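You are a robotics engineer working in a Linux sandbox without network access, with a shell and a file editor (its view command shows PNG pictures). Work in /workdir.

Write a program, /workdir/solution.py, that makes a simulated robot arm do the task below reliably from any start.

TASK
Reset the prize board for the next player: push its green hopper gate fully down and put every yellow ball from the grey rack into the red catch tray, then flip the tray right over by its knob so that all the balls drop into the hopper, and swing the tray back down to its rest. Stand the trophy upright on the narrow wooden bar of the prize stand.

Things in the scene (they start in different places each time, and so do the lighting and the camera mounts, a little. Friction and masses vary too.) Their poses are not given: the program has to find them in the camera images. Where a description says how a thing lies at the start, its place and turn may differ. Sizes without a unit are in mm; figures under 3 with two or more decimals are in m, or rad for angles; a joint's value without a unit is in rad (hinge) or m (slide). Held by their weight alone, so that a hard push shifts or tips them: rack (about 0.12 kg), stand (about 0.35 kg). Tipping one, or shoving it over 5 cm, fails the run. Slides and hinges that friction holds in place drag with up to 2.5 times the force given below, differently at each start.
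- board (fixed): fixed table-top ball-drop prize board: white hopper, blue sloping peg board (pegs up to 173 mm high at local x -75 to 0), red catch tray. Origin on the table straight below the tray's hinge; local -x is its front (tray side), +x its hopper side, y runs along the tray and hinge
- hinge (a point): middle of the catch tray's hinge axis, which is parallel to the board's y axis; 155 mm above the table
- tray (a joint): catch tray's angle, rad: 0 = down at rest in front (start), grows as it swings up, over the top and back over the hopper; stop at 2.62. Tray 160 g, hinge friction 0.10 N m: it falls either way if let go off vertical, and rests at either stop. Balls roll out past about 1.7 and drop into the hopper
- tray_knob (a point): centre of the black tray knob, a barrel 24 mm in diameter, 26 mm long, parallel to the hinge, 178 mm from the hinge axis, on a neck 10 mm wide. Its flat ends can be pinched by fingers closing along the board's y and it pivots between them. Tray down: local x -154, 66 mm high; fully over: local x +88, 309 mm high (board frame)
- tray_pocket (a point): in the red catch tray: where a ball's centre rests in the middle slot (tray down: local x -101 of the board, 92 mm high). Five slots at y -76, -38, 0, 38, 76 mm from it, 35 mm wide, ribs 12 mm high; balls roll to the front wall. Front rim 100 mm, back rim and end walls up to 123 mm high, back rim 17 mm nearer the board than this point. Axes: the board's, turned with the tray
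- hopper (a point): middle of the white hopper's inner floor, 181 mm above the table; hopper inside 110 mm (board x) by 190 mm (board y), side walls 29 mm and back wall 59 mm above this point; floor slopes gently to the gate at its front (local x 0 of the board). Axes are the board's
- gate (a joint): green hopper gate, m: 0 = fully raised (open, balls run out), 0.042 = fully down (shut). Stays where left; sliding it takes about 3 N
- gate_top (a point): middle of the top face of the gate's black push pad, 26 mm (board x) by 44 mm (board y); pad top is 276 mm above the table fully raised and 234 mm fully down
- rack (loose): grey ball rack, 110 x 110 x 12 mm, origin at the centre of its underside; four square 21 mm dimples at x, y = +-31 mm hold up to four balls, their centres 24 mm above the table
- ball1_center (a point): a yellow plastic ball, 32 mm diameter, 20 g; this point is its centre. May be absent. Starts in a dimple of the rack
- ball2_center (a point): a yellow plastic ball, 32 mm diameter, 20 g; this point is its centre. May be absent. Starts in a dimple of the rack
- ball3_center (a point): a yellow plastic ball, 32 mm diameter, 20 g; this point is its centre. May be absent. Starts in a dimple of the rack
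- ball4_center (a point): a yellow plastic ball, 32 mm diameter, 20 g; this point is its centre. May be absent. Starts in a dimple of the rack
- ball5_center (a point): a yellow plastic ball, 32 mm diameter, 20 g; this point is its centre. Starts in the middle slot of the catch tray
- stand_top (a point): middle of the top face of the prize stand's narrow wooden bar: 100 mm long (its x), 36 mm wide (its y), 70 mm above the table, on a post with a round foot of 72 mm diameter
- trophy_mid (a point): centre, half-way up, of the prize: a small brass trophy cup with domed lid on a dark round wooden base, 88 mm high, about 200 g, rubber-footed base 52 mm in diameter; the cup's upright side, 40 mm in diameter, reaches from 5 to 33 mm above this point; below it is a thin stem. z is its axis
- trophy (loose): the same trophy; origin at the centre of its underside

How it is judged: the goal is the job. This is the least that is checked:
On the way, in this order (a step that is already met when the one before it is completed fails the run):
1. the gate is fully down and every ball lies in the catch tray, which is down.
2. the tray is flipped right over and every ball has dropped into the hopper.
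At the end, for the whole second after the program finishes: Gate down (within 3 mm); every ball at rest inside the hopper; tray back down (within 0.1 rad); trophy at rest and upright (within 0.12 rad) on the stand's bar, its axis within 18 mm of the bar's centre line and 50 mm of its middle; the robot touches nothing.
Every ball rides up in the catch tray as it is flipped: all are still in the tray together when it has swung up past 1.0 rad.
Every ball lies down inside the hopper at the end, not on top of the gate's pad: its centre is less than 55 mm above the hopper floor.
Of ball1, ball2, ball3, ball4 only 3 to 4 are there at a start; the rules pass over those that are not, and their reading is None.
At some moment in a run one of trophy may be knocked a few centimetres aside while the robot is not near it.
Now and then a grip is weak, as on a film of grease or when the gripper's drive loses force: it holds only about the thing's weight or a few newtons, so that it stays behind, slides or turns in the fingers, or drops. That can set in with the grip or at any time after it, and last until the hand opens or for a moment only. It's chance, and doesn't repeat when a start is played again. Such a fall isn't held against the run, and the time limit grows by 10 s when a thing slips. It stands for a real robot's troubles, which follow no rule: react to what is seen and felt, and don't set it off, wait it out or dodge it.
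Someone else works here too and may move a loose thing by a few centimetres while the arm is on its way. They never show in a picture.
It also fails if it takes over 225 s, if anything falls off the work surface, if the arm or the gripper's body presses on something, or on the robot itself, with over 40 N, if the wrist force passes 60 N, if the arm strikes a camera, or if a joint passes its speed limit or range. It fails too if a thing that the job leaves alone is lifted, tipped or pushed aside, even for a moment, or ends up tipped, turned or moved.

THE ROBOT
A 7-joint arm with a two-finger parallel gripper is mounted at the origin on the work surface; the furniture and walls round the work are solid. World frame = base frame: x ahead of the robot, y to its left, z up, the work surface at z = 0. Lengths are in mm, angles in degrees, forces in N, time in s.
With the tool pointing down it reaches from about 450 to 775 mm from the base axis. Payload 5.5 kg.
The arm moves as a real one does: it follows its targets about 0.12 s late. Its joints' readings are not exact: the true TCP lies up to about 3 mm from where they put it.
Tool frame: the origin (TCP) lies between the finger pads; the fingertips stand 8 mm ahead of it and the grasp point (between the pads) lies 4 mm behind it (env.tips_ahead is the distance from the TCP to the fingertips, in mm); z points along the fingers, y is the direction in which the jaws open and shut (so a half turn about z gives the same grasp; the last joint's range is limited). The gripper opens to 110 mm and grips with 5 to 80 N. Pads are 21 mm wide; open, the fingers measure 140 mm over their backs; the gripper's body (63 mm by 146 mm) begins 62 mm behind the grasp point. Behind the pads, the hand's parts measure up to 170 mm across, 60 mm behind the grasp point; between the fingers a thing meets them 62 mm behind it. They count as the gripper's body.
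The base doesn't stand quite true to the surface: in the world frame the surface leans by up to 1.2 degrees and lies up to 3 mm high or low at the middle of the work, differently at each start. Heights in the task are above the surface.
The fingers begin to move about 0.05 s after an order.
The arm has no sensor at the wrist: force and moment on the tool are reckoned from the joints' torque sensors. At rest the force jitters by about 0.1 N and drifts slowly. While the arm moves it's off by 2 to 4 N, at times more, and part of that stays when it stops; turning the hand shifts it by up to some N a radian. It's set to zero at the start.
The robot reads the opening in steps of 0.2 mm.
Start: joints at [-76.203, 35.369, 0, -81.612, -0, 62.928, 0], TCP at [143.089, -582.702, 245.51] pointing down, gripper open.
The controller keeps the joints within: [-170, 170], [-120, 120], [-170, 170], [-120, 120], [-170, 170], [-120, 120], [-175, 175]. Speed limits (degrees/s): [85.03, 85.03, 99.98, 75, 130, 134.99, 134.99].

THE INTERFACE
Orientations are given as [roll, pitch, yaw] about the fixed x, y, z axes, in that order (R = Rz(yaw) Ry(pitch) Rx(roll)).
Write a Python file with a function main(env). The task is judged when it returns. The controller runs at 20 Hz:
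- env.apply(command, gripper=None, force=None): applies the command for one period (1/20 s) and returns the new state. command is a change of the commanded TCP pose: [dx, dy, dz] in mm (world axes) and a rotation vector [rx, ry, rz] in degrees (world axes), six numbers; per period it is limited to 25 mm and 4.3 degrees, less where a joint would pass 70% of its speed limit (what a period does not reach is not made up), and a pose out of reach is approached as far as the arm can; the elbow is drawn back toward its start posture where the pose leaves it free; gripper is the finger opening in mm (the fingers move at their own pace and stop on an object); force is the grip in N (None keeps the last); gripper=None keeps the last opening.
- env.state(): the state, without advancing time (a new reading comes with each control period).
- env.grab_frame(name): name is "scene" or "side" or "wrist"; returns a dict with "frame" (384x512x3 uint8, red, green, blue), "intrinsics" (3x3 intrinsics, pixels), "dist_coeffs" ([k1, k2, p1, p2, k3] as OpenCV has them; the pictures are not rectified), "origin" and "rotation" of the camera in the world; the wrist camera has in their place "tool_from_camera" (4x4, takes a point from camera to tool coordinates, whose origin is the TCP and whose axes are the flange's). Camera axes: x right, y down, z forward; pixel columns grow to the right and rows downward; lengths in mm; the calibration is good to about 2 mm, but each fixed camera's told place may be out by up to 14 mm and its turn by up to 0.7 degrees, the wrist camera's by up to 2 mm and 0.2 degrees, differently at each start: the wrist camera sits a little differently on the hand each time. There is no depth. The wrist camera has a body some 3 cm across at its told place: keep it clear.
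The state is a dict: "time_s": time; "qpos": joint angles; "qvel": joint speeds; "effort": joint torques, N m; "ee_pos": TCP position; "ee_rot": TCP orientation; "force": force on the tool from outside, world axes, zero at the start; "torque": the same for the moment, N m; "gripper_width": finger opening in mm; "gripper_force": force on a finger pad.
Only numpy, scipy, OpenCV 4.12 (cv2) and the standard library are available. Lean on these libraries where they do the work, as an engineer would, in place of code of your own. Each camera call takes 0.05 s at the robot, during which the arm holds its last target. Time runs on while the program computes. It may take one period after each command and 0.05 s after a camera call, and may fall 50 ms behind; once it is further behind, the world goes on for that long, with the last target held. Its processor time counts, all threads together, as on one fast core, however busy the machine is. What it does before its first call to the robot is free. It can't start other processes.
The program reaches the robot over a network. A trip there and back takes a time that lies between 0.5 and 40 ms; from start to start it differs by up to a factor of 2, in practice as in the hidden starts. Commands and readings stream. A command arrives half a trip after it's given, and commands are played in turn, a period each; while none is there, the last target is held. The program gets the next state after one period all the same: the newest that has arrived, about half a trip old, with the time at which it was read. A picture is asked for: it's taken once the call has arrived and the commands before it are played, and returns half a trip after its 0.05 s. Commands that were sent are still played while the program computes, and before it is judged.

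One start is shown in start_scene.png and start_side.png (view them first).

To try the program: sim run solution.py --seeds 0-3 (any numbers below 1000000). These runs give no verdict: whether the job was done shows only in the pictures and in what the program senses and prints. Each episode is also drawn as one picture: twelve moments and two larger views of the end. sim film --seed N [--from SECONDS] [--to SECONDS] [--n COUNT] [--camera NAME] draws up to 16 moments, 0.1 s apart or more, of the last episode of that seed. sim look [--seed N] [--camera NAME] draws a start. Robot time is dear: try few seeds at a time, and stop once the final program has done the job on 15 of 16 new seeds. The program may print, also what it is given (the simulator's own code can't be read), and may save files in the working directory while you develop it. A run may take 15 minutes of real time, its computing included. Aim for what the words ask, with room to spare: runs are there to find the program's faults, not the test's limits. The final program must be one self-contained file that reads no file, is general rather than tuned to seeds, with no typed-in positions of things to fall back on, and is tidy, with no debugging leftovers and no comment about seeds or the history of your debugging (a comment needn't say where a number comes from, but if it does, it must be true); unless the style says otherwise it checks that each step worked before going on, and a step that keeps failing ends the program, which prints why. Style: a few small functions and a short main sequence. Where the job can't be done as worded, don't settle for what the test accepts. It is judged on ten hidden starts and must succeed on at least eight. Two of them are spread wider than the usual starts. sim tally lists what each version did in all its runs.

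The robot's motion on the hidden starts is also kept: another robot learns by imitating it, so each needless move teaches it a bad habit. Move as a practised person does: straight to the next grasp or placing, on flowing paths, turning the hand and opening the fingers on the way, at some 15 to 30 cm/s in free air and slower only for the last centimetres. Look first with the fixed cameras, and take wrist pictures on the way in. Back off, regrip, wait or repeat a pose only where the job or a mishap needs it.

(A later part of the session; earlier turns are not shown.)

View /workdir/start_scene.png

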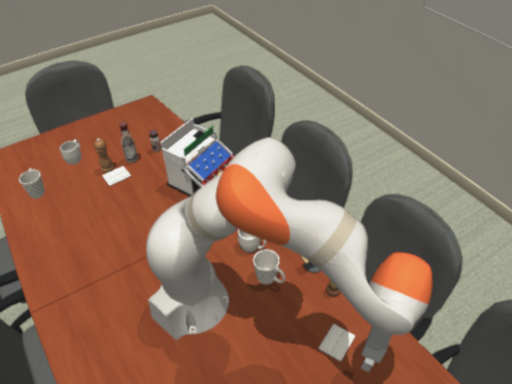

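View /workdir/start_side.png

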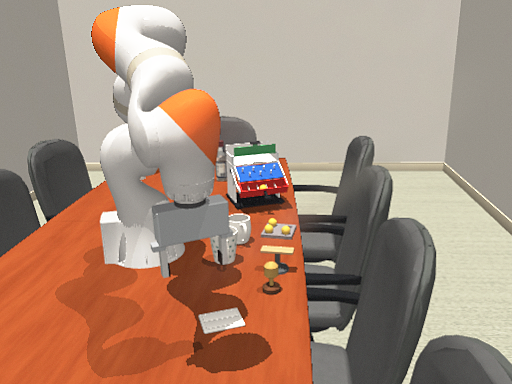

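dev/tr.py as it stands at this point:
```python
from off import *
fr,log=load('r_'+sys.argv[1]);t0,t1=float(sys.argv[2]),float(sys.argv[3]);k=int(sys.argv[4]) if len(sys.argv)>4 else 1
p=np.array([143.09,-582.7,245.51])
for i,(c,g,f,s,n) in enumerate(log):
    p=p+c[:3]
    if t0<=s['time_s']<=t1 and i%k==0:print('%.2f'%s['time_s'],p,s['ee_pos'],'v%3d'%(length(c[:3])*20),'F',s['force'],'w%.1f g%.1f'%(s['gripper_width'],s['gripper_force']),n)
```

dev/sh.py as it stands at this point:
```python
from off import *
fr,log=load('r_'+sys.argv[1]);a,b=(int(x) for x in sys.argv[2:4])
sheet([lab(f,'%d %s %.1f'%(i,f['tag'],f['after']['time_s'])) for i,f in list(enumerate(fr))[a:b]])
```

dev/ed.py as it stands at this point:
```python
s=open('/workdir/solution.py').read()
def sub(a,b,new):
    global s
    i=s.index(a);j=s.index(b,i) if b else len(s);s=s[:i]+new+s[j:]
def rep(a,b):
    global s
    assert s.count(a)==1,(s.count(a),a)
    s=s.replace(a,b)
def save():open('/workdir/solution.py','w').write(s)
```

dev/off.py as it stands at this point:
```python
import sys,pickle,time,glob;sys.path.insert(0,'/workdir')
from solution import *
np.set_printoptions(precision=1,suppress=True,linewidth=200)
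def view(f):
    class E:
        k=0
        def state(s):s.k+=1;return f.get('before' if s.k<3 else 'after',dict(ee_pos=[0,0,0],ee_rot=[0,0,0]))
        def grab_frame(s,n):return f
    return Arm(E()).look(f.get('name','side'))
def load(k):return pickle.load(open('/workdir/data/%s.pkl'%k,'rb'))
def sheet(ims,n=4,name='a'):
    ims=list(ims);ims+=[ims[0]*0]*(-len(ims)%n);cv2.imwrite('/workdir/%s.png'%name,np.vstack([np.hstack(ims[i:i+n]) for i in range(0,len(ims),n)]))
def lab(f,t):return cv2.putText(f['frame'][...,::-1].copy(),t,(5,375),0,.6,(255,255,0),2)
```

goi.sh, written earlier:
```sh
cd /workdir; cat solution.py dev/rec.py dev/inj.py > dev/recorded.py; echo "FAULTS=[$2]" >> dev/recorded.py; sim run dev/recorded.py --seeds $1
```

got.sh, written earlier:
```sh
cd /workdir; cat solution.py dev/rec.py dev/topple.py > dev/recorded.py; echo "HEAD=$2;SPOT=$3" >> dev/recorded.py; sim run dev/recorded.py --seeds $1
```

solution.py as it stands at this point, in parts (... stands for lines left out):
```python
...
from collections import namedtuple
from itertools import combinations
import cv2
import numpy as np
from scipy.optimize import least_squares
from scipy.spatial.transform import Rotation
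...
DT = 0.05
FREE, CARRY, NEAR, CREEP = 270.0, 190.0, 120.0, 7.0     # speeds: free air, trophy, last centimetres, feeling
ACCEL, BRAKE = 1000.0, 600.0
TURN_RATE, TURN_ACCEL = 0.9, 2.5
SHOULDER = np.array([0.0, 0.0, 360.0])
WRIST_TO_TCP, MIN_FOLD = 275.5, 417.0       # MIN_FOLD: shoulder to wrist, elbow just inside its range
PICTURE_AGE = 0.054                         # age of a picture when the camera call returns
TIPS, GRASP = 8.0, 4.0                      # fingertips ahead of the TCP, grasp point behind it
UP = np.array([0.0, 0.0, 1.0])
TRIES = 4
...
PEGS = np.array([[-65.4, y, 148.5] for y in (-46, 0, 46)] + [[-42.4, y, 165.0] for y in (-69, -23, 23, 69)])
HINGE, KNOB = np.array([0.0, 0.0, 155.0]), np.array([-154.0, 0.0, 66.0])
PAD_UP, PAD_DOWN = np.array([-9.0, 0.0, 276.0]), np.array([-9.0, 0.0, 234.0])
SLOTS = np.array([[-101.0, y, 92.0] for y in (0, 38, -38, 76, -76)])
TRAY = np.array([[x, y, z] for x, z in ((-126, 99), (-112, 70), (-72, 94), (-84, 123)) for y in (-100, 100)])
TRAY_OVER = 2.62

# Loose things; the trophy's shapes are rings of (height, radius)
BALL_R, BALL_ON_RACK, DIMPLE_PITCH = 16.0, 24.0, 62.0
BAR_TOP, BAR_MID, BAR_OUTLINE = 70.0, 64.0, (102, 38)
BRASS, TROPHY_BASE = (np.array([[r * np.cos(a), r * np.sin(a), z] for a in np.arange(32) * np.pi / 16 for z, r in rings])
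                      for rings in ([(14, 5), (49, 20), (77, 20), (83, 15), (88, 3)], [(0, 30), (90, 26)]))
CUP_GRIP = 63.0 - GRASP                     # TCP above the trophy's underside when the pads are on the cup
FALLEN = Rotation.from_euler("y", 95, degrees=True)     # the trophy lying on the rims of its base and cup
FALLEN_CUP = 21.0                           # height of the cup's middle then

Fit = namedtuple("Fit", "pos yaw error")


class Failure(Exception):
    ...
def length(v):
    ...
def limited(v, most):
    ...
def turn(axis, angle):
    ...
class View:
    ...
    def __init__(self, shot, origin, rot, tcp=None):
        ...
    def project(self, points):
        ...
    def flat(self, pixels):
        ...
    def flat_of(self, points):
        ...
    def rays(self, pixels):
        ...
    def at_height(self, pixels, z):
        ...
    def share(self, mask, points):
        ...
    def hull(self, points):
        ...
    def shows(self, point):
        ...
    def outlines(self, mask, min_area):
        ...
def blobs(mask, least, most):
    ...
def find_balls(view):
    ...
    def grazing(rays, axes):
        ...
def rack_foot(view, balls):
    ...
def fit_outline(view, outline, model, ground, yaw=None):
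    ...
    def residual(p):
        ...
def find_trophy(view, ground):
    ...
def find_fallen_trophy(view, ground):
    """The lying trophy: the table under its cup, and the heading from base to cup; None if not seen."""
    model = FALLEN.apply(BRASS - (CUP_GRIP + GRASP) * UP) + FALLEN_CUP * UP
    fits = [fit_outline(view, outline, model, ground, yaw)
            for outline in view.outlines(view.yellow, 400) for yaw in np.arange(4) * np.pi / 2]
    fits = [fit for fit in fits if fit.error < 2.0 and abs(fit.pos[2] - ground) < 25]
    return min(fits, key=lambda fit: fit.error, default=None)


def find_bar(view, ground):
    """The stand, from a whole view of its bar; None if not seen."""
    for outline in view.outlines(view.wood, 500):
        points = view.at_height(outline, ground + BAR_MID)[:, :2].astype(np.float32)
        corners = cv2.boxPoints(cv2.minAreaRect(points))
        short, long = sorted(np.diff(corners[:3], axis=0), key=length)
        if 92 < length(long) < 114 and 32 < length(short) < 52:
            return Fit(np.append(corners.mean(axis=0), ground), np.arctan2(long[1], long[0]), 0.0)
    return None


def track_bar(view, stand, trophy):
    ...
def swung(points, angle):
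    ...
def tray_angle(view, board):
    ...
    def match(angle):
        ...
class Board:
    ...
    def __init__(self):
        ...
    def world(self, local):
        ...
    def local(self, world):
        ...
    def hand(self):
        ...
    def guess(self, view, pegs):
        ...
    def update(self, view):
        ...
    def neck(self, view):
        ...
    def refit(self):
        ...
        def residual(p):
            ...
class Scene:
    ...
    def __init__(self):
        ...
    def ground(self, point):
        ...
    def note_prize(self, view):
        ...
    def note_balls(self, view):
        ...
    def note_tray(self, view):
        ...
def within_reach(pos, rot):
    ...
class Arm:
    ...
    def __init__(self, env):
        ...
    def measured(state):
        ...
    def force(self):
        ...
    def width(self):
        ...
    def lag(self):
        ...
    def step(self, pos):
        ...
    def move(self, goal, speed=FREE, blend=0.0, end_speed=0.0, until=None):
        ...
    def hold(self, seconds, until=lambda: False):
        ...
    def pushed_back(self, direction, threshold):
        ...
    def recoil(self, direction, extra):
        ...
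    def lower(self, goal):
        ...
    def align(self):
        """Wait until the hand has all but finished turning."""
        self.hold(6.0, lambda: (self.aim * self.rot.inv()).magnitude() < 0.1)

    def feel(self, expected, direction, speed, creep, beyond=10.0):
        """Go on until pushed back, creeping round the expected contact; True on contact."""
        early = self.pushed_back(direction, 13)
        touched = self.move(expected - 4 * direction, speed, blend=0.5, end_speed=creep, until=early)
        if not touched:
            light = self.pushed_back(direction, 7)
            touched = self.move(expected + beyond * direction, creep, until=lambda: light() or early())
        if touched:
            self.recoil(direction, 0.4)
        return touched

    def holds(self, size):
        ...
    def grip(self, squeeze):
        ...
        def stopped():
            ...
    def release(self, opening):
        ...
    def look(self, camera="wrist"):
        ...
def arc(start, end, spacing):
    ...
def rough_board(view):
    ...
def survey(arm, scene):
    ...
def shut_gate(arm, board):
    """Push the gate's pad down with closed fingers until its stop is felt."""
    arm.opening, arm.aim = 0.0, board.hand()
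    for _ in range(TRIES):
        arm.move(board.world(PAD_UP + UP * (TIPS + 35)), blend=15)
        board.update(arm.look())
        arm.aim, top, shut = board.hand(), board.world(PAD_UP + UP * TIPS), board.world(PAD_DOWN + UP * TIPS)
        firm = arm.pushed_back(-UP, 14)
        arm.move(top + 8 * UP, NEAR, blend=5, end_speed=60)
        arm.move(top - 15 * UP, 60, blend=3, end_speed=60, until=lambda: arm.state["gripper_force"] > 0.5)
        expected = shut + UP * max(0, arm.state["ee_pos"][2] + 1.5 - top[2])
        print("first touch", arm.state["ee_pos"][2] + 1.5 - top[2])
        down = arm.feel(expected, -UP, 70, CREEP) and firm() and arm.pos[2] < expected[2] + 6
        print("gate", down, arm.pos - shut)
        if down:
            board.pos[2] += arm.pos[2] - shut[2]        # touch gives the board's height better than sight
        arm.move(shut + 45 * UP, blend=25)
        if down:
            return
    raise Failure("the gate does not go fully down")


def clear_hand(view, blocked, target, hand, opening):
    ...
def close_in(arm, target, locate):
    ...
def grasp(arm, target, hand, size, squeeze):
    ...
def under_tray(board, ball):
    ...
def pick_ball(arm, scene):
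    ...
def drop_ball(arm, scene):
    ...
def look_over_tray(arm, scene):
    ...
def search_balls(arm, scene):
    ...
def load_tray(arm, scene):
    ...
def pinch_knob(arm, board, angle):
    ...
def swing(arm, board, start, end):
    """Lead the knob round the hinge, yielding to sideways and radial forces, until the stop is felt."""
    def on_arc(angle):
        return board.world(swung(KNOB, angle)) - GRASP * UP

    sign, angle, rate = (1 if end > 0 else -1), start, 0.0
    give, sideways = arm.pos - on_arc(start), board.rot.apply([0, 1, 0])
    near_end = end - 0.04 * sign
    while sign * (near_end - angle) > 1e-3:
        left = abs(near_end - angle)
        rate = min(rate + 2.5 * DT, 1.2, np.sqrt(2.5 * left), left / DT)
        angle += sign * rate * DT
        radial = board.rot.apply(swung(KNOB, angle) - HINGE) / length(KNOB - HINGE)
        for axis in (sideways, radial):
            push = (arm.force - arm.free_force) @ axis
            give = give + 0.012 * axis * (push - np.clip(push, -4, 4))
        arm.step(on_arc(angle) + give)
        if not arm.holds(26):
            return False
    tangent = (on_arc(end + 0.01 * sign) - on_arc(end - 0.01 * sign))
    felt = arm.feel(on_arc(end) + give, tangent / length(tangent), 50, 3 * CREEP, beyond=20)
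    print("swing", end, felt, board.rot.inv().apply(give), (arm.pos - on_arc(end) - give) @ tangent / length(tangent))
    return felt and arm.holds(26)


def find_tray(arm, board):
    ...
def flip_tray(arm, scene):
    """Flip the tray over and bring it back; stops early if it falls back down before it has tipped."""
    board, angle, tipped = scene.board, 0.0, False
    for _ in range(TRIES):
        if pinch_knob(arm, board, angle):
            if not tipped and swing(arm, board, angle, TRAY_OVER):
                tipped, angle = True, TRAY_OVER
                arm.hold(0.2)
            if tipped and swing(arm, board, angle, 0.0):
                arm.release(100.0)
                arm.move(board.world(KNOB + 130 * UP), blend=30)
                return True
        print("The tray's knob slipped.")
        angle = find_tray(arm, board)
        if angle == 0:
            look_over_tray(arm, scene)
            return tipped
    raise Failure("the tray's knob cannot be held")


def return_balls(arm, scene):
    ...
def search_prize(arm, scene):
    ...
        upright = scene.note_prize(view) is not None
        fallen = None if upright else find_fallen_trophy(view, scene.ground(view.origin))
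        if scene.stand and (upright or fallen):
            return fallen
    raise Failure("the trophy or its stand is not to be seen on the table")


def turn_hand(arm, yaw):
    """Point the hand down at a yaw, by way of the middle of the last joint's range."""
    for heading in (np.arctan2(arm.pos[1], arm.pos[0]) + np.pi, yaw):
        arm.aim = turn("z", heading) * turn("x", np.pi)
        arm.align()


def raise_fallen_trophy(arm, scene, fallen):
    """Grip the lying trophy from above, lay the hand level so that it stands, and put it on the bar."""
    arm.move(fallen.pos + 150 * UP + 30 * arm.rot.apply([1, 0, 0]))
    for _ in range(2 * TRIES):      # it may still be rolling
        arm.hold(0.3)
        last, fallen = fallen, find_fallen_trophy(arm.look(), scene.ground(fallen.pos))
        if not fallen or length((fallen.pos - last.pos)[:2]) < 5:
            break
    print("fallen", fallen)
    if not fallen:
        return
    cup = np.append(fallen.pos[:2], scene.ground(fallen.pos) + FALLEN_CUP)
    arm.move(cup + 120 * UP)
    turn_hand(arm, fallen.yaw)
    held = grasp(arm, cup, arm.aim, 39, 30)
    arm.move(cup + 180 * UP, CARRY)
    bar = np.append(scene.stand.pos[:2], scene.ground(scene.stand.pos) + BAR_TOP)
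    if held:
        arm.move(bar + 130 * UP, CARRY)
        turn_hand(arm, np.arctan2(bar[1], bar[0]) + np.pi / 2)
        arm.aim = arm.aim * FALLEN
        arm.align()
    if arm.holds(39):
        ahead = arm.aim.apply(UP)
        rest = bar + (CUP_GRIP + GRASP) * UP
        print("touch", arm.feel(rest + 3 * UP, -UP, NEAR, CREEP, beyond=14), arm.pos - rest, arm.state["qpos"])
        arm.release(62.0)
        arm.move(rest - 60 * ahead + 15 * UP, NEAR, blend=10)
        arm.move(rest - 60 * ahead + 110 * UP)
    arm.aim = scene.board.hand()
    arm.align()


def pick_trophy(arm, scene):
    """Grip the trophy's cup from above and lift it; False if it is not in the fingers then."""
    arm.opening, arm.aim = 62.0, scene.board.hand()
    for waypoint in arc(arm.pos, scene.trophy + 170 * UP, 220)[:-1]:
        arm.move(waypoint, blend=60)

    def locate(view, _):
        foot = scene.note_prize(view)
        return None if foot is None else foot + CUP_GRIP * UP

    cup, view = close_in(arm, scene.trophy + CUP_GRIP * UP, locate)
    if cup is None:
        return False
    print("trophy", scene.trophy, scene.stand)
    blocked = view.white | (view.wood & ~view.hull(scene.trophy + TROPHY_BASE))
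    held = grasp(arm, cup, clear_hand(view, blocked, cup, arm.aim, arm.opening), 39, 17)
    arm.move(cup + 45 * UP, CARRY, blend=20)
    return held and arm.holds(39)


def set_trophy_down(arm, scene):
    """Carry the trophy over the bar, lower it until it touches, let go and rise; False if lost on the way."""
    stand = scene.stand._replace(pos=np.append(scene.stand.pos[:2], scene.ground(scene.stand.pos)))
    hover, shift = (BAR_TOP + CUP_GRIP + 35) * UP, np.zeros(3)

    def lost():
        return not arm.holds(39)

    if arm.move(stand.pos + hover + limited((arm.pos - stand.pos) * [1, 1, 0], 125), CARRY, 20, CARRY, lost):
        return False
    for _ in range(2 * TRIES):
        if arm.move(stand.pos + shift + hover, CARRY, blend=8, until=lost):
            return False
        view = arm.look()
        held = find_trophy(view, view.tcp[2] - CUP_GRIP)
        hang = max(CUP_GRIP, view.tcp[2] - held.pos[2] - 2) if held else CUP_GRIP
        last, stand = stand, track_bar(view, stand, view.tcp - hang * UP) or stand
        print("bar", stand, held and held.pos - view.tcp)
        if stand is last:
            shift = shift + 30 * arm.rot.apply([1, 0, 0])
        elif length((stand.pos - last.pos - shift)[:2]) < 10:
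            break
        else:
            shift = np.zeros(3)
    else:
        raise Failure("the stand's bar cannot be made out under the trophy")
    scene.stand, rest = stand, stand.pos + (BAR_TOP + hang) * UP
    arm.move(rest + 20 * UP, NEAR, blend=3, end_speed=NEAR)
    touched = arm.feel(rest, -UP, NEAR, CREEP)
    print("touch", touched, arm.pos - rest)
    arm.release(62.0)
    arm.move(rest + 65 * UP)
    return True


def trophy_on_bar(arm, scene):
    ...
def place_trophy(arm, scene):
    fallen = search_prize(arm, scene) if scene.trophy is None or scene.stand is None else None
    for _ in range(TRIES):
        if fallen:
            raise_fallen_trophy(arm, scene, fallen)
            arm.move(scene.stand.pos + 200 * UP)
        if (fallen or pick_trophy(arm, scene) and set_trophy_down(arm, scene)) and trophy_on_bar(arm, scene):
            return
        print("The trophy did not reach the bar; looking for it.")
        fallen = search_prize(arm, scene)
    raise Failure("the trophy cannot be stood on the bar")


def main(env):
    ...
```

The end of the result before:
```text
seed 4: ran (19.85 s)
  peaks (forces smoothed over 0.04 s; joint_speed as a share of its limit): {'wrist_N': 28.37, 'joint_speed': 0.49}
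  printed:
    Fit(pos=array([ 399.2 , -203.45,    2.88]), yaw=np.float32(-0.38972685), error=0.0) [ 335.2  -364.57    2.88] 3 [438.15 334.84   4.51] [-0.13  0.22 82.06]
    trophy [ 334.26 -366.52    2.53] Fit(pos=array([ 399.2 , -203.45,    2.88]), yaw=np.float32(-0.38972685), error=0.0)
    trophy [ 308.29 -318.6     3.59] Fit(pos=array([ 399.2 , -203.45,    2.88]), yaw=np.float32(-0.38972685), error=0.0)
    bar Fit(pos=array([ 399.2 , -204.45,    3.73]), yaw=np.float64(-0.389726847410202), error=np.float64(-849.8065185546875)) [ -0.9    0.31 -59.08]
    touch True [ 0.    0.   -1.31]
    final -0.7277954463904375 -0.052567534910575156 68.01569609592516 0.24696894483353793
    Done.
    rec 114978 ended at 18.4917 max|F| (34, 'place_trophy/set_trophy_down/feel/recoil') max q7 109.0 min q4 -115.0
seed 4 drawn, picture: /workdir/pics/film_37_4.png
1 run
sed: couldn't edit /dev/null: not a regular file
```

```bash
cd /workdir/dev; sed -i 's/radians(42)/radians(66)/; s/spot+68\*UP/spot+72*UP/; s/spot+100\*UP/spot+140*UP/' topple.py; sh got.sh 4 -100 480
```

```text
seed 4: ran (21.0 s)
  peaks (forces smoothed over 0.04 s; joint_speed as a share of its limit): {'wrist_N': 16.92, 'joint_speed': 0.43}
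  printed:
    Fit(pos=array([ 399.2 , -203.45,    2.88]), yaw=np.float32(-0.38972685), error=0.0) [ 335.2  -364.57    2.88] 3 [438.15 334.84   4.51] [-0.13  0.22 82.06]
    trophy [ 334.26 -366.52    2.53] Fit(pos=array([ 399.2 , -203.45,    2.88]), yaw=np.float32(-0.38972685), error=0.0)
    trophy [ 321.62 -302.63    3.61] Fit(pos=array([ 399.2 , -203.45,    2.88]), yaw=np.float32(-0.38972685), error=0.0)
    bar Fit(pos=array([ 399.2 , -204.45,    3.72]), yaw=np.float64(-0.389726847410202), error=np.float64(-872.8630981445312)) [ -0.65   1.   -59.65]
    touch True [ 0.    0.   -1.06]
    final -1.6705790382342989 0.7337342524924568 68.48950209155562 0.3302561764602101
    Done.
    rec 114978 ended at 19.6417 max|F| (21, 'place_trophy/set_trophy_down/feel/recoil') max q7 109.0 min q4 -115.0
seed 4 drawn, picture: /workdir/pics/film_38_4.png
1 run
```

```bash
cd /workdir; python3 dev/tr.py 114978 8 13.5 4 | cut -c1-130; sim film --seed 4 --from 10.4 --to 13.4 --n 16 --camera side
```

View /workdir/pics/part_3_4.png

```text
8.10 [ 334.3 -366.5   61.5] [ 334.3 -366.5   61.6] v  0 F [4.8 2.5 2.5] w39.4 g10.9 return_balls/pick_trophy/grasp/grip/hold
8.30 [ 334.3 -366.5   76.5] [ 334.1 -366.4   64.6] v150 F [ 0.4  3.4 -3.4] w39.2 g17.0 return_balls/pick_trophy/move
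8.50 [ 327.6 -367.2  110.2] [ 333.6 -366.6   90.6] v205 F [ 2.3  2.4 -3.6] w39.2 g17.0 return_balls/move
8.70 [ 310.7 -368.9  136.2] [ 319.2 -368.2  122.9] v110 F [ 0.4  1.8 -0.8] w39.2 g17.0 return_balls/move
8.90 [ 306.6 -369.3  142.5] [ 308.2 -369.3  140.1] v  0 F [1.1 1.9 0.2] w39.2 g17.0 return_balls/align/hold
9.10 [ 306.6 -369.3  142.5] [ 306.6 -369.1  142.3] v  0 F [ 1.5  2.3 -1.4] w39.2 g17.0 return_balls/align/hold
9.30 [ 306.6 -369.3  142.5] [ 306.4 -369.2  142.1] v  0 F [ 0.2  1.3 -2.4] w39.2 g17.0 return_balls/align/hold
9.50 [ 306.6 -369.3  142.5] [ 306.5 -369.3  142. ] v  0 F [ 0.5  1.4 -2.5] w39.2 g17.0 return_balls/align/hold
9.70 [ 306.6 -369.3  142.5] [ 306.6 -369.2  142.1] v  0 F [ 0.8  0.8 -3.3] w39.2 g17.0 return_balls/align/hold
9.90 [ 306.6 -369.3  142.5] [ 306.7 -369.2  142.1] v  0 F [-0.1  1.2 -2.6] w39.2 g17.0 return_balls/align/hold
10.10 [ 306.6 -369.3  142.5] [ 306.7 -369.2  142.2] v  0 F [ 0.9  1.9 -4.2] w39.2 g17.0 return_balls/align/hold
10.30 [ 306.6 -369.3  142.5] [ 306.7 -369.3  142.2] v  0 F [-0.3  0.9 -3.5] w39.2 g17.0 return_balls/hold
10.50 [ 306.6 -369.3  142.5] [ 306.6 -369.3  142.2] v  0 F [ 0.1  0.9 -2.9] w39.2 g17.0 return_balls/hold
10.70 [ 306.6 -369.3  142.5] [ 306.5 -369.3  142.2] v  0 F [ 0.4  1.8 -4.4] w39.2 g17.0 return_balls/hold
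10.90 [ 306.6 -369.3  127.5] [ 306.6 -369.5  139.3] v149 F [-0.5  2.9 -1.1] w39.2 g17.0 return_balls/move
11.10 [ 306.6 -369.3   90.1] [ 306.6 -369.6  109.9] v152 F [-0.   1.7 -4.4] w39.2 g17.0 return_balls/move
11.30 [ 306.6 -369.3   74.7] [ 306.5 -369.3   81.7] v 32 F [-0.3  1.4 -5.4] w39.2 g17.0 return_balls/move
11.50 [ 306.6 -369.3   74.5] [ 306.5 -369.3   74.6] v  0 F [ 0.4  1.7 -3.6] w39.2 g17.0 return_balls/hold
11.70 [ 306.6 -369.3   74.5] [ 306.6 -369.4   74.4] v  0 F [ 0.3  2.  -3.8] w39.2 g17.0 return_balls/release/hold
11.90 [ 306.6 -369.3   74.5] [ 306.6 -369.3   74.5] v  0 F [ 0.7  1.9 -1.8] w77.9 g0.0 return_balls/hold
12.10 [ 306.6 -369.3   74.5] [ 306.6 -369.3   74.5] v  0 F [ 0.7  1.9 -1.7] w79.9 g0.0 return_balls/hold
12.30 [ 306.6 -369.3   77. ] [ 306.6 -369.3   74.5] v 50 F [ 0.8  1.7 -2.2] w80.1 g0.0 return_balls/move
12.50 [ 306.6 -369.3  112. ] [ 306.5 -369.2   88.9] v250 F [ 0.9  1.4 -5. ] w80.1 g0.0 return_balls/move
12.70 [ 306.6 -369.3  166. ] [ 306.7 -369.5  135.3] v270 F [ 0.   0.7 -2.1] w80.1 g0.0 return_balls/move
12.90 [ 306.6 -369.3  206.1] [ 306.7 -369.6  185. ] v155 F [ 0.3  0.8 -0.8] w80.1 g0.0 return_balls/move
13.10 [ 306.6 -369.3  222.1] [ 306.6 -369.5  214.7] v 35 F [ 0.3  1.1 -1.2] w80.1 g0.0 return_balls/move
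13.30 [ 306.6 -369.3  222.5] [ 306.6 -369.3  222. ] v  0 F [ 1.3  1.4 -1.9] w80.1 g0.0 return_balls/align/hold
13.50 [ 306.6 -369.3  222.5] [ 306.6 -369.3  222.2] v  0 F [-0.1  0.4 -3.4] w80.1 g0.0 return_balls/align/hold
picture: /workdir/pics/part_3_4.png
```

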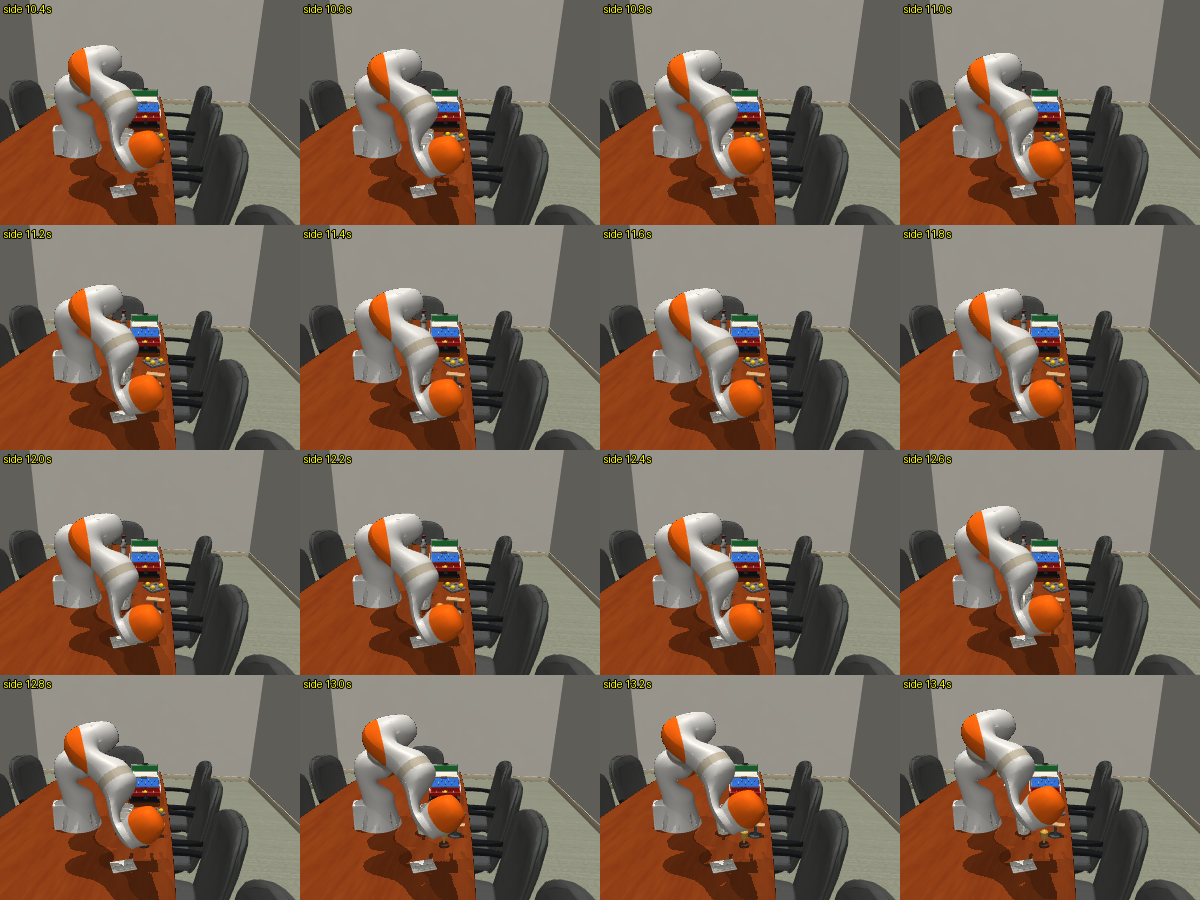

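```bash
cd /workdir/dev; cat > topple.py <<'E'

POST=False
def shut_gate(arm,board):pass
def return_balls(arm,scene):
    arm.move(scene.board.world([-200,0,250]))
    assert pick_trophy(arm,scene)
    spot=scene.trophy+(scene.trophy-scene.stand.pos)*.15;spot[:2]*=SPOT/length(spot[:2])
    arm.move(spot+150*UP);a=np.radians(HEAD);arm.squeeze=70
    arm.aim=Rotation.from_rotvec(np.radians(88)*np.array([-np.sin(a),np.cos(a),0]))*arm.aim;arm.align();arm.hold(.3);arm.look()
    if PIVOT:
        for f in (17,10,5):arm.squeeze=f;arm.hold(1);arm.look();print(f,arm.width,arm.state['gripper_force'])
        raise Failure('x')
    arm.move(spot+108*UP);arm.hold(.2);arm.release(80);arm.hold(.3);arm.move(spot+220*UP);arm.aim=scene.board.hand();arm.align()
E
sh got.sh 4 -100 "480;PIVOT=1"; python3 sh.py 114978 8 12
```

View /workdir/a.png

```text
seed 4: ran (15.6 s)
  peaks (forces smoothed over 0.04 s; joint_speed as a share of its limit): {'wrist_N': 4.42, 'joint_speed': 0.42}
  printed:
    Fit(pos=array([ 399.2 , -203.45,    2.88]), yaw=np.float32(-0.38972685), error=0.0) [ 335.2  -364.57    2.88] 3 [438.15 334.84   4.51] [-0.13  0.22 82.06]
    trophy [ 334.26 -366.52    2.53] Fit(pos=array([ 399.2 , -203.45,    2.88]), yaw=np.float32(-0.38972685), error=0.0)
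    17 39.446000000000005 16.99922796217638
    10 39.204 9.999493915820494
    5 39.446000000000005 4.999618323199684
    Stopped: x
    rec 114978 ended at 14.2417 max|F| (6, 'return_balls/pick_trophy/move') max q7 109.0 min q4 -113.0
seed 4 drawn, picture: /workdir/pics/film_39_4.png
1 run
```

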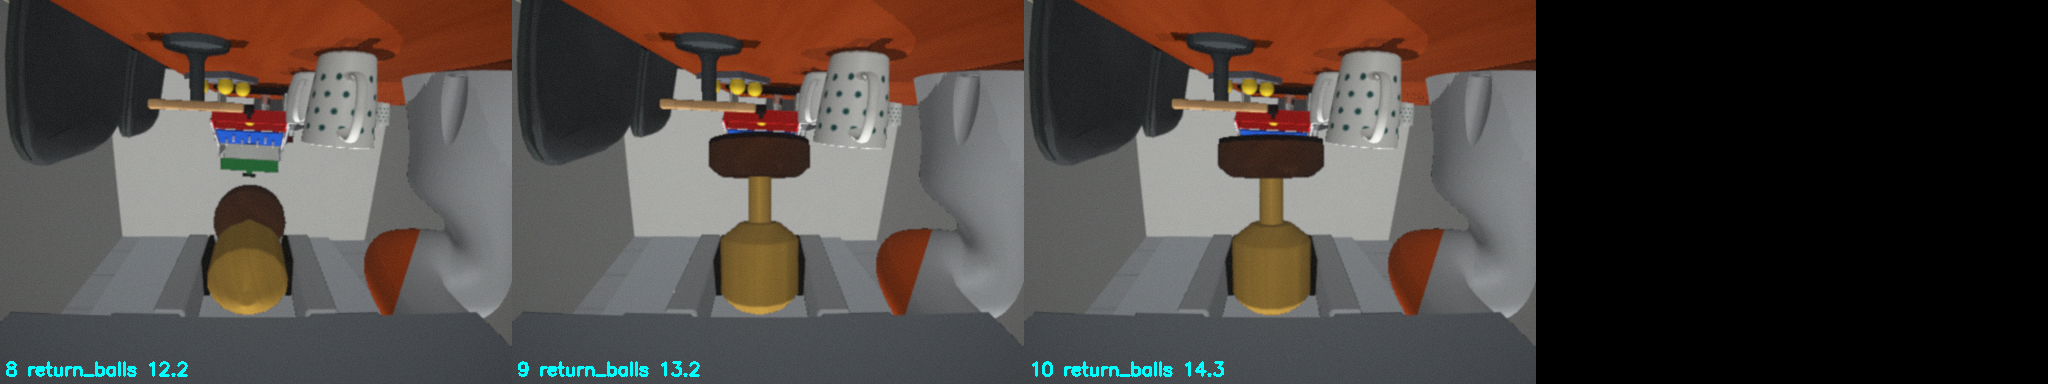

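```bash
cd /workdir/dev; python3 - <<'E'
from ed import *
sub("def turn_hand","def pick_trophy",'''def raise_fallen_trophy(arm, scene, fallen):
    """Lift the lying trophy by its cup so lightly that it swings upright, and set it on the table."""
    arm.move(fallen.pos + 150 * UP)
    for _ in range(2 * TRIES):      # it may still be rolling
        last, fallen = fallen, find_fallen_trophy(arm.look(), scene.ground(fallen.pos))
        if not fallen:
            return
        if length((fallen.pos - last.pos)[:2]) < 5:
            break
        arm.move(fallen.pos + 150 * UP)
        arm.hold(0.3)
    print("fallen", fallen)
    foot = np.append(fallen.pos[:2], scene.ground(fallen.pos))
    across = (fallen.yaw - scene.board.rot.as_euler("xyz")[2] + 1.0) % np.pi - 1.0
    if grasp(arm, foot + FALLEN_CUP * UP, turn("z", across) * scene.board.hand(), 39, 6):
        arm.move(foot + (CUP_GRIP + 25) * UP, NEAR / 2)
        arm.hold(0.4)
        arm.look()
        print("touch", arm.feel(foot + (CUP_GRIP + 5) * UP, -UP, NEAR / 2, 2 * CREEP), arm.pos - foot)
        arm.release(62.0)
        arm.hold(0.4)
    arm.move(foot + 130 * UP, blend=20)
    arm.aim = scene.board.hand()


''')
sub("        if fallen:\n","        fallen = search_prize(arm, scene)\n    raise",'''        if fallen:
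            raise_fallen_trophy(arm, scene, fallen)
        elif pick_trophy(arm, scene) and set_trophy_down(arm, scene) and trophy_on_bar(arm, scene):
            return
        print("The trophy is not on the bar yet; looking for it.")
''')
rep('''else None
    for _ in range(TRIES):''','''else None
    for _ in range(2 * TRIES):''')
sub("FALLEN = Rot","\nFit =","FALLEN_TILT, FALLEN_CUP = np.radians(95), 21.0      # lying on its side: tilt, and height of the cup's middle\n")
rep("FALLEN.apply(BRASS",'turn("y", FALLEN_TILT).apply(BRASS')
rep("        self.hold(6.0, lambda","        self.hold(4.0, lambda")
save()
E
sh got.sh 4 -100 "480;PIVOT=0"; python3 sh.py 114978 7 23
```

View /workdir/a.png

```text
seed 4: ran (29.61 s)
  peaks (forces smoothed over 0.04 s; joint_speed as a share of its limit): {'wrist_N': 13.31, 'joint_speed': 0.42}
  printed:
    Fit(pos=array([ 399.2 , -203.45,    2.88]), yaw=np.float32(-0.38972685), error=0.0) [ 335.2  -364.57    2.88] 3 [438.15 334.84   4.51] [-0.13  0.22 82.06]
    trophy [ 334.26 -366.52    2.53] Fit(pos=array([ 399.2 , -203.45,    2.88]), yaw=np.float32(-0.38972685), error=0.0)
    The trophy is not on the bar yet; looking for it.
    fallen Fit(pos=array([ 301.48, -412.13,   -6.84]), yaw=np.float64(4.564324977304934), error=np.float64(0.42231567752142896))
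    touch True [ 0.    0.   68.18]
    The trophy is not on the bar yet; looking for it.
    trophy [ 299.96 -419.64    4.51] Fit(pos=array([ 398.  , -214.2 ,    0.61]), yaw=np.float32(-0.13732877), error=0.0)
    bar Fit(pos=array([ 400.  , -203.2 ,    4.51]), yaw=np.float64(-0.41658145405604646), error=np.float64(-524.5141371195333)) [ -0.86  -0.19 -59.09]
    bar Fit(pos=array([ 399.  , -204.2 ,    4.51]), yaw=np.float64(-0.41658145405604646), error=np.float64(-776.4517242424413)) [ -0.8    0.25 -59.56]
    touch True [ 0.    0.   -1.79]
    final -0.4282823666860911 0.6222255271156242 67.27583584260135 0.24641793125961486
    Done.
    rec 114978 ended at 28.25 max|F| (18, 'place_trophy/set_trophy_down/feel/recoil') max q7 109.0 min q4 -114.0
seed 4 drawn, picture: /workdir/pics/film_40_4.png
1 run
```

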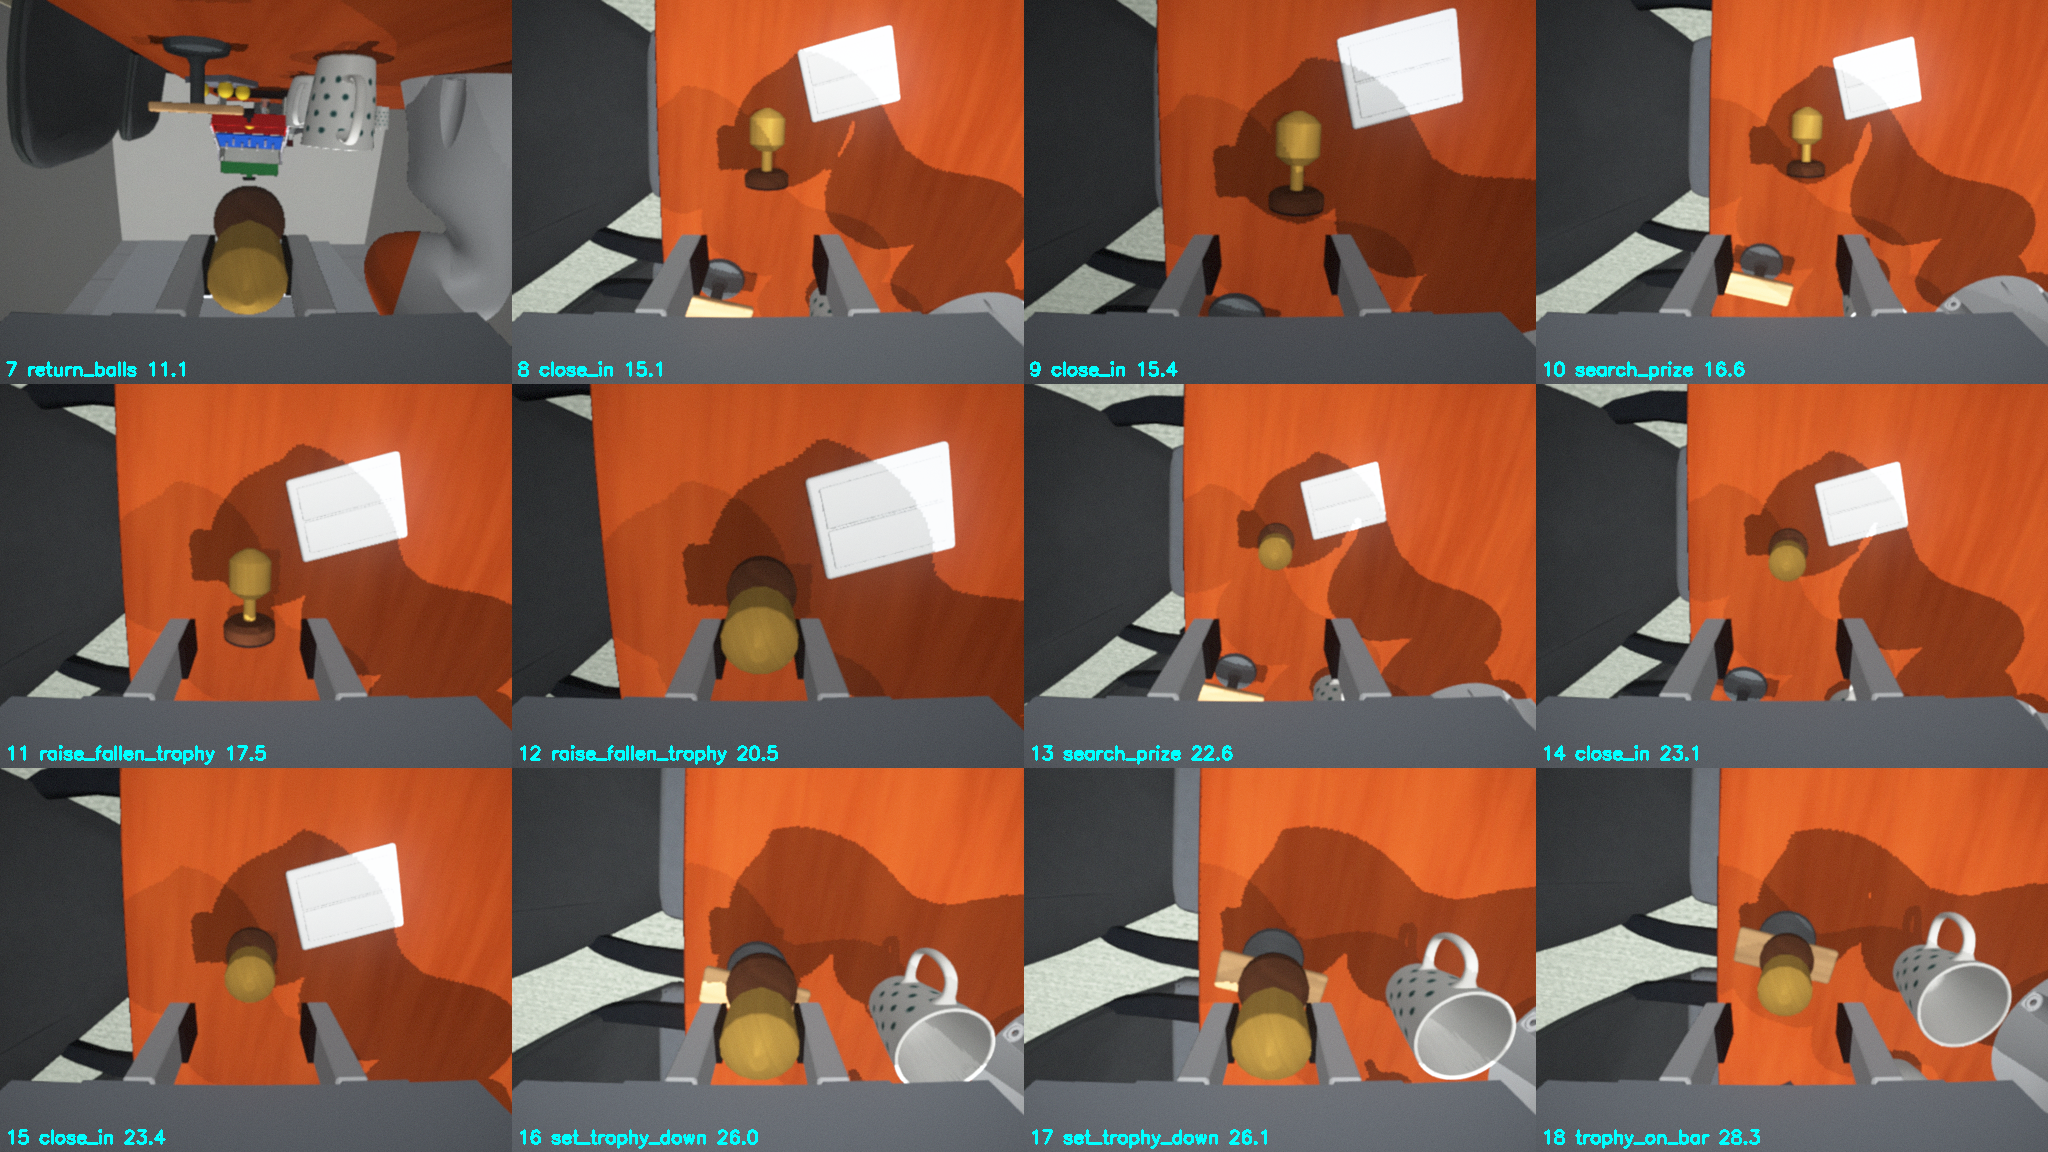

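```bash
cd /workdir/dev; python3 - <<'E'
from ed import *
sub("        early = self.pushed_back(direction, 13)","    def holds",'''        hard = self.pushed_back(direction, 13)
        touched = self.move(expected - 9 * direction, speed, blend=0.5, end_speed=2.4 * creep, until=hard)
        light = self.pushed_back(direction, 7)
        for short, pace in ((6, 2.4 * creep), (3, 1.6 * creep), (-beyond, creep)):
            touched = touched or self.move(expected - short * direction, pace, blend=pace * DT, end_speed=pace,
                                           until=lambda: light() or hard())
        if touched:
            self.recoil(direction, 0.4)
        return touched

''')
rep("near_end = end - 0.04 * sign","near_end = end - 0.07 * sign")
rep("np.sqrt(2.5 * left), left / DT)","np.sqrt(0.3 ** 2 + 3 * left), left / DT)")
rep("(14, 5)","(19, 5)")
rep('''        if 92 < length(long) < 114 and''','''        whole = np.all((outline > 3) & (outline < np.array(view.red.shape[::-1]) * [0.99, 0.8]))
        if whole and 92 < length(long) < 114 and''')
rep("        arm.look()\n        print(\"touch\"","        print(\"touch\"")
rep("arm.move(rest + 20 * UP, NEAR, blend=3","arm.move(rest + 24 * UP, NEAR, blend=4")
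save()
E
cat > t10.py <<'E'
from off import *
for n in sorted(glob.glob('../data/r_*')):
    fr,log=pickle.load(open(n,'rb'));sc=Scene();o=[];tr=[]
    for f in fr[1:8]:
        if f['name']!='wrist' or f['tag'] not in('survey','shut_gate'):continue
        v=view(f);st=sc.stand;t=sc.note_prize(v);n0=len(sc.board.sightings);sc.board.update(v)
        o.append('%s%s%d/%d'%('T' if t is not None else '-','S' if sc.stand is not st else '-',len(blobs(~v.blue,8,400)),len(sc.board.sightings)-n0))
    b=sc.board;res=[length(np.cross(b.world(p)-c,r)) for p,c,r in b.sightings]
    print(n[10:-4].ljust(7),*o,'res %.2f %.2f'%(np.mean(res),np.max(res)))
fr,log=load('r_114978')
for f in fr[8:12]:print(find_fallen_trophy(view(f),4),find_trophy(view(f),4))
E
python3 t10.py; sh goi.sh 6 "('pick_ball',lambda l,a,s:a.pos[2]>60 and a.holds(32)),('drop_ball',lambda l,a,s:sum(s.filled)==3 and a.pos[2]>105),('swing',lambda l,a,s:l['sign']>0 and l['angle']>2.0)"
```

```text
100685  T-0/0 TS0/0 TS0/0 --0/0 --6/0 --7/8 --7/8 res 0.39 0.72
102472  -S0/0 TS0/0 T-0/0 --7/8 --7/8 res 0.98 1.87
103369  TS0/0 TS0/0 -S0/0 --0/0 --7/8 --7/8 res 0.76 1.28
109808  T-0/0 T-0/0 -S0/0 -S0/0 --7/8 --7/8 res 0.42 0.74
111569  --0/0 TS0/0 TS0/0 --7/8 --7/7 res 0.82 1.43
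114978  T-0/0 TS0/0 -S0/0 --7/8 res 0.20 0.42
123229  T-0/0 T-0/0 TS0/0 -S0/0 --0/0 --7/7 --7/8 res 0.48 0.73
123336  T-0/0 TS0/0 TS0/0 --0/0 --7/8 --7/8 res 0.47 0.82
125064  T-0/0 TS0/0 T-0/0 --7/7 --7/7 res 0.89 1.46
126088  T-0/0 TS0/0 TS0/0 --7/8 --7/7 res 0.77 1.79
126690  T-0/0 TS0/0 -S0/0 --7/7 --7/7 res 0.67 1.49
129555  -S0/0 TS0/0 TS0/0 --7/7 --7/7 res 0.69 1.04
130069  --0/0 TS0/0 TS0/0 --7/7 --7/7 res 0.47 1.10
131467  TS0/0 TS0/0 --0/0 --7/7 --7/8 res 0.86 1.53
135244  -S0/0 TS0/0 TS0/0 T-0/0 --7/8 --7/7 res 0.65 1.25
136122  TS0/0 TS0/0 T-0/0 --7/7 --7/7 res 0.67 1.46
86736   -S0/0 TS0/0 T-6/0 T-7/8 --7/8 res 0.49 1.25
91501   T-0/0 TS0/0 TS0/0 --0/0 --7/8 --7/8 res 0.69 1.71
94305   -S0/0 -S0/0 TS0/0 T-0/0 --7/8 --7/7 res 0.31 0.58
Fit(pos=array([ 300.7, -413.8,    7.1]), yaw=np.float64(4.557044647808289), error=np.float64(0.7593690270611325)) None
Fit(pos=array([ 301. , -413.8,    5.5]), yaw=np.float64(4.562940865881334), error=np.float64(0.7419111253190934)) None
Fit(pos=array([ 301.3, -413.7,    4.7]), yaw=np.float64(4.568155148093515), error=np.float64(0.9187841656777399)) None
Fit(pos=array([ 300.9, -414.5,    6.1]), yaw=np.float64(4.563950436228764), error=np.float64(0.5297620511311023)) None
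seed 6: ran (59.36 s, 0.06 s of it while the program computed)
  peaks (forces smoothed over 0.04 s; joint_speed as a share of its limit): {'wrist_N': 28.32, 'joint_speed': 0.52}; upsets: ['trophy knocked at 6.9 s']
  printed:
    Fit(pos=array([418.34, -94.9 ,   2.7 ]), yaw=np.float32(-0.5084911), error=0.0) [ 402.61 -393.44    2.7 ] 4 [400.57 349.41   7.18] [-0.04  0.09 86.88]
    first touch -0.5549312061152705
    gate True [ 0.    0.   -0.25]
    ball [454.78 139.34  27.64] 24.0 [-207.63  -66.09   21.84] 0.0
    INJECT 0 pick_ball 9.6417 [454.78 139.34  68.64]
    A ball did not reach the tray; looking for it.
    ball [514.48 132.42  28.58] 24.0 [-211.79 -126.04   23.23] 0.0
    ball [472.43  95.76  27.97] 24.0 [-250.35  -85.74   22.03] 0.0
    ball [446.01  76.84  27.5 ] 24.0 [-270.47  -60.23   21.21] 0.0
    INJECT 1 drop_ball 25.4167 [441.92  82.43 106.62]
    A ball did not reach the tray; looking for it.
    ball [444.83  77.16  27.7 ] 24.0 [-270.21  -59.04   21.4 ] 0.0
    ball [504.77  70.08  27.65] 24.0 [-274.51 -119.24   21.81] 0.0
    INJECT 2 swing 38.975 [401.24 327.99 332.3 ]
    The tray's knob slipped.
    tray 1.856060606060606 0.8117960877296977
    swing 2.62 True [ 0.02 -0.84 -0.09] -3.8666389757188155
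    swing 0.0 True [-3.42 -1.37  1.36] 5.153780796950289
    trophy [ 404.07 -342.76    3.18] Fit(pos=array([418.34, -94.9 ,   2.7 ]), yaw=np.float32(-0.5084911), error=0.0)
    bar Fit(pos=array([419.34, -93.9 ,   3.56]), yaw=np.float64(-0.5084910988807678), error=np.float64(-563.67114562916)) [ -1.35   1.29 -59.51]
    touch True [0.   0.   0.34]
    final -0.9209626985468663 0.7237936975781492 69.43298094876366 0.3748537960593445
    Done.
    rec 109808 ended at 55.3917 max|F| (31, 'return_balls/flip_tray/swing/feel/recoil') max q7 141.0 min q4 -119.0
seed 6 drawn, picture: /workdir/pics/film_41_6.png
1 run
```

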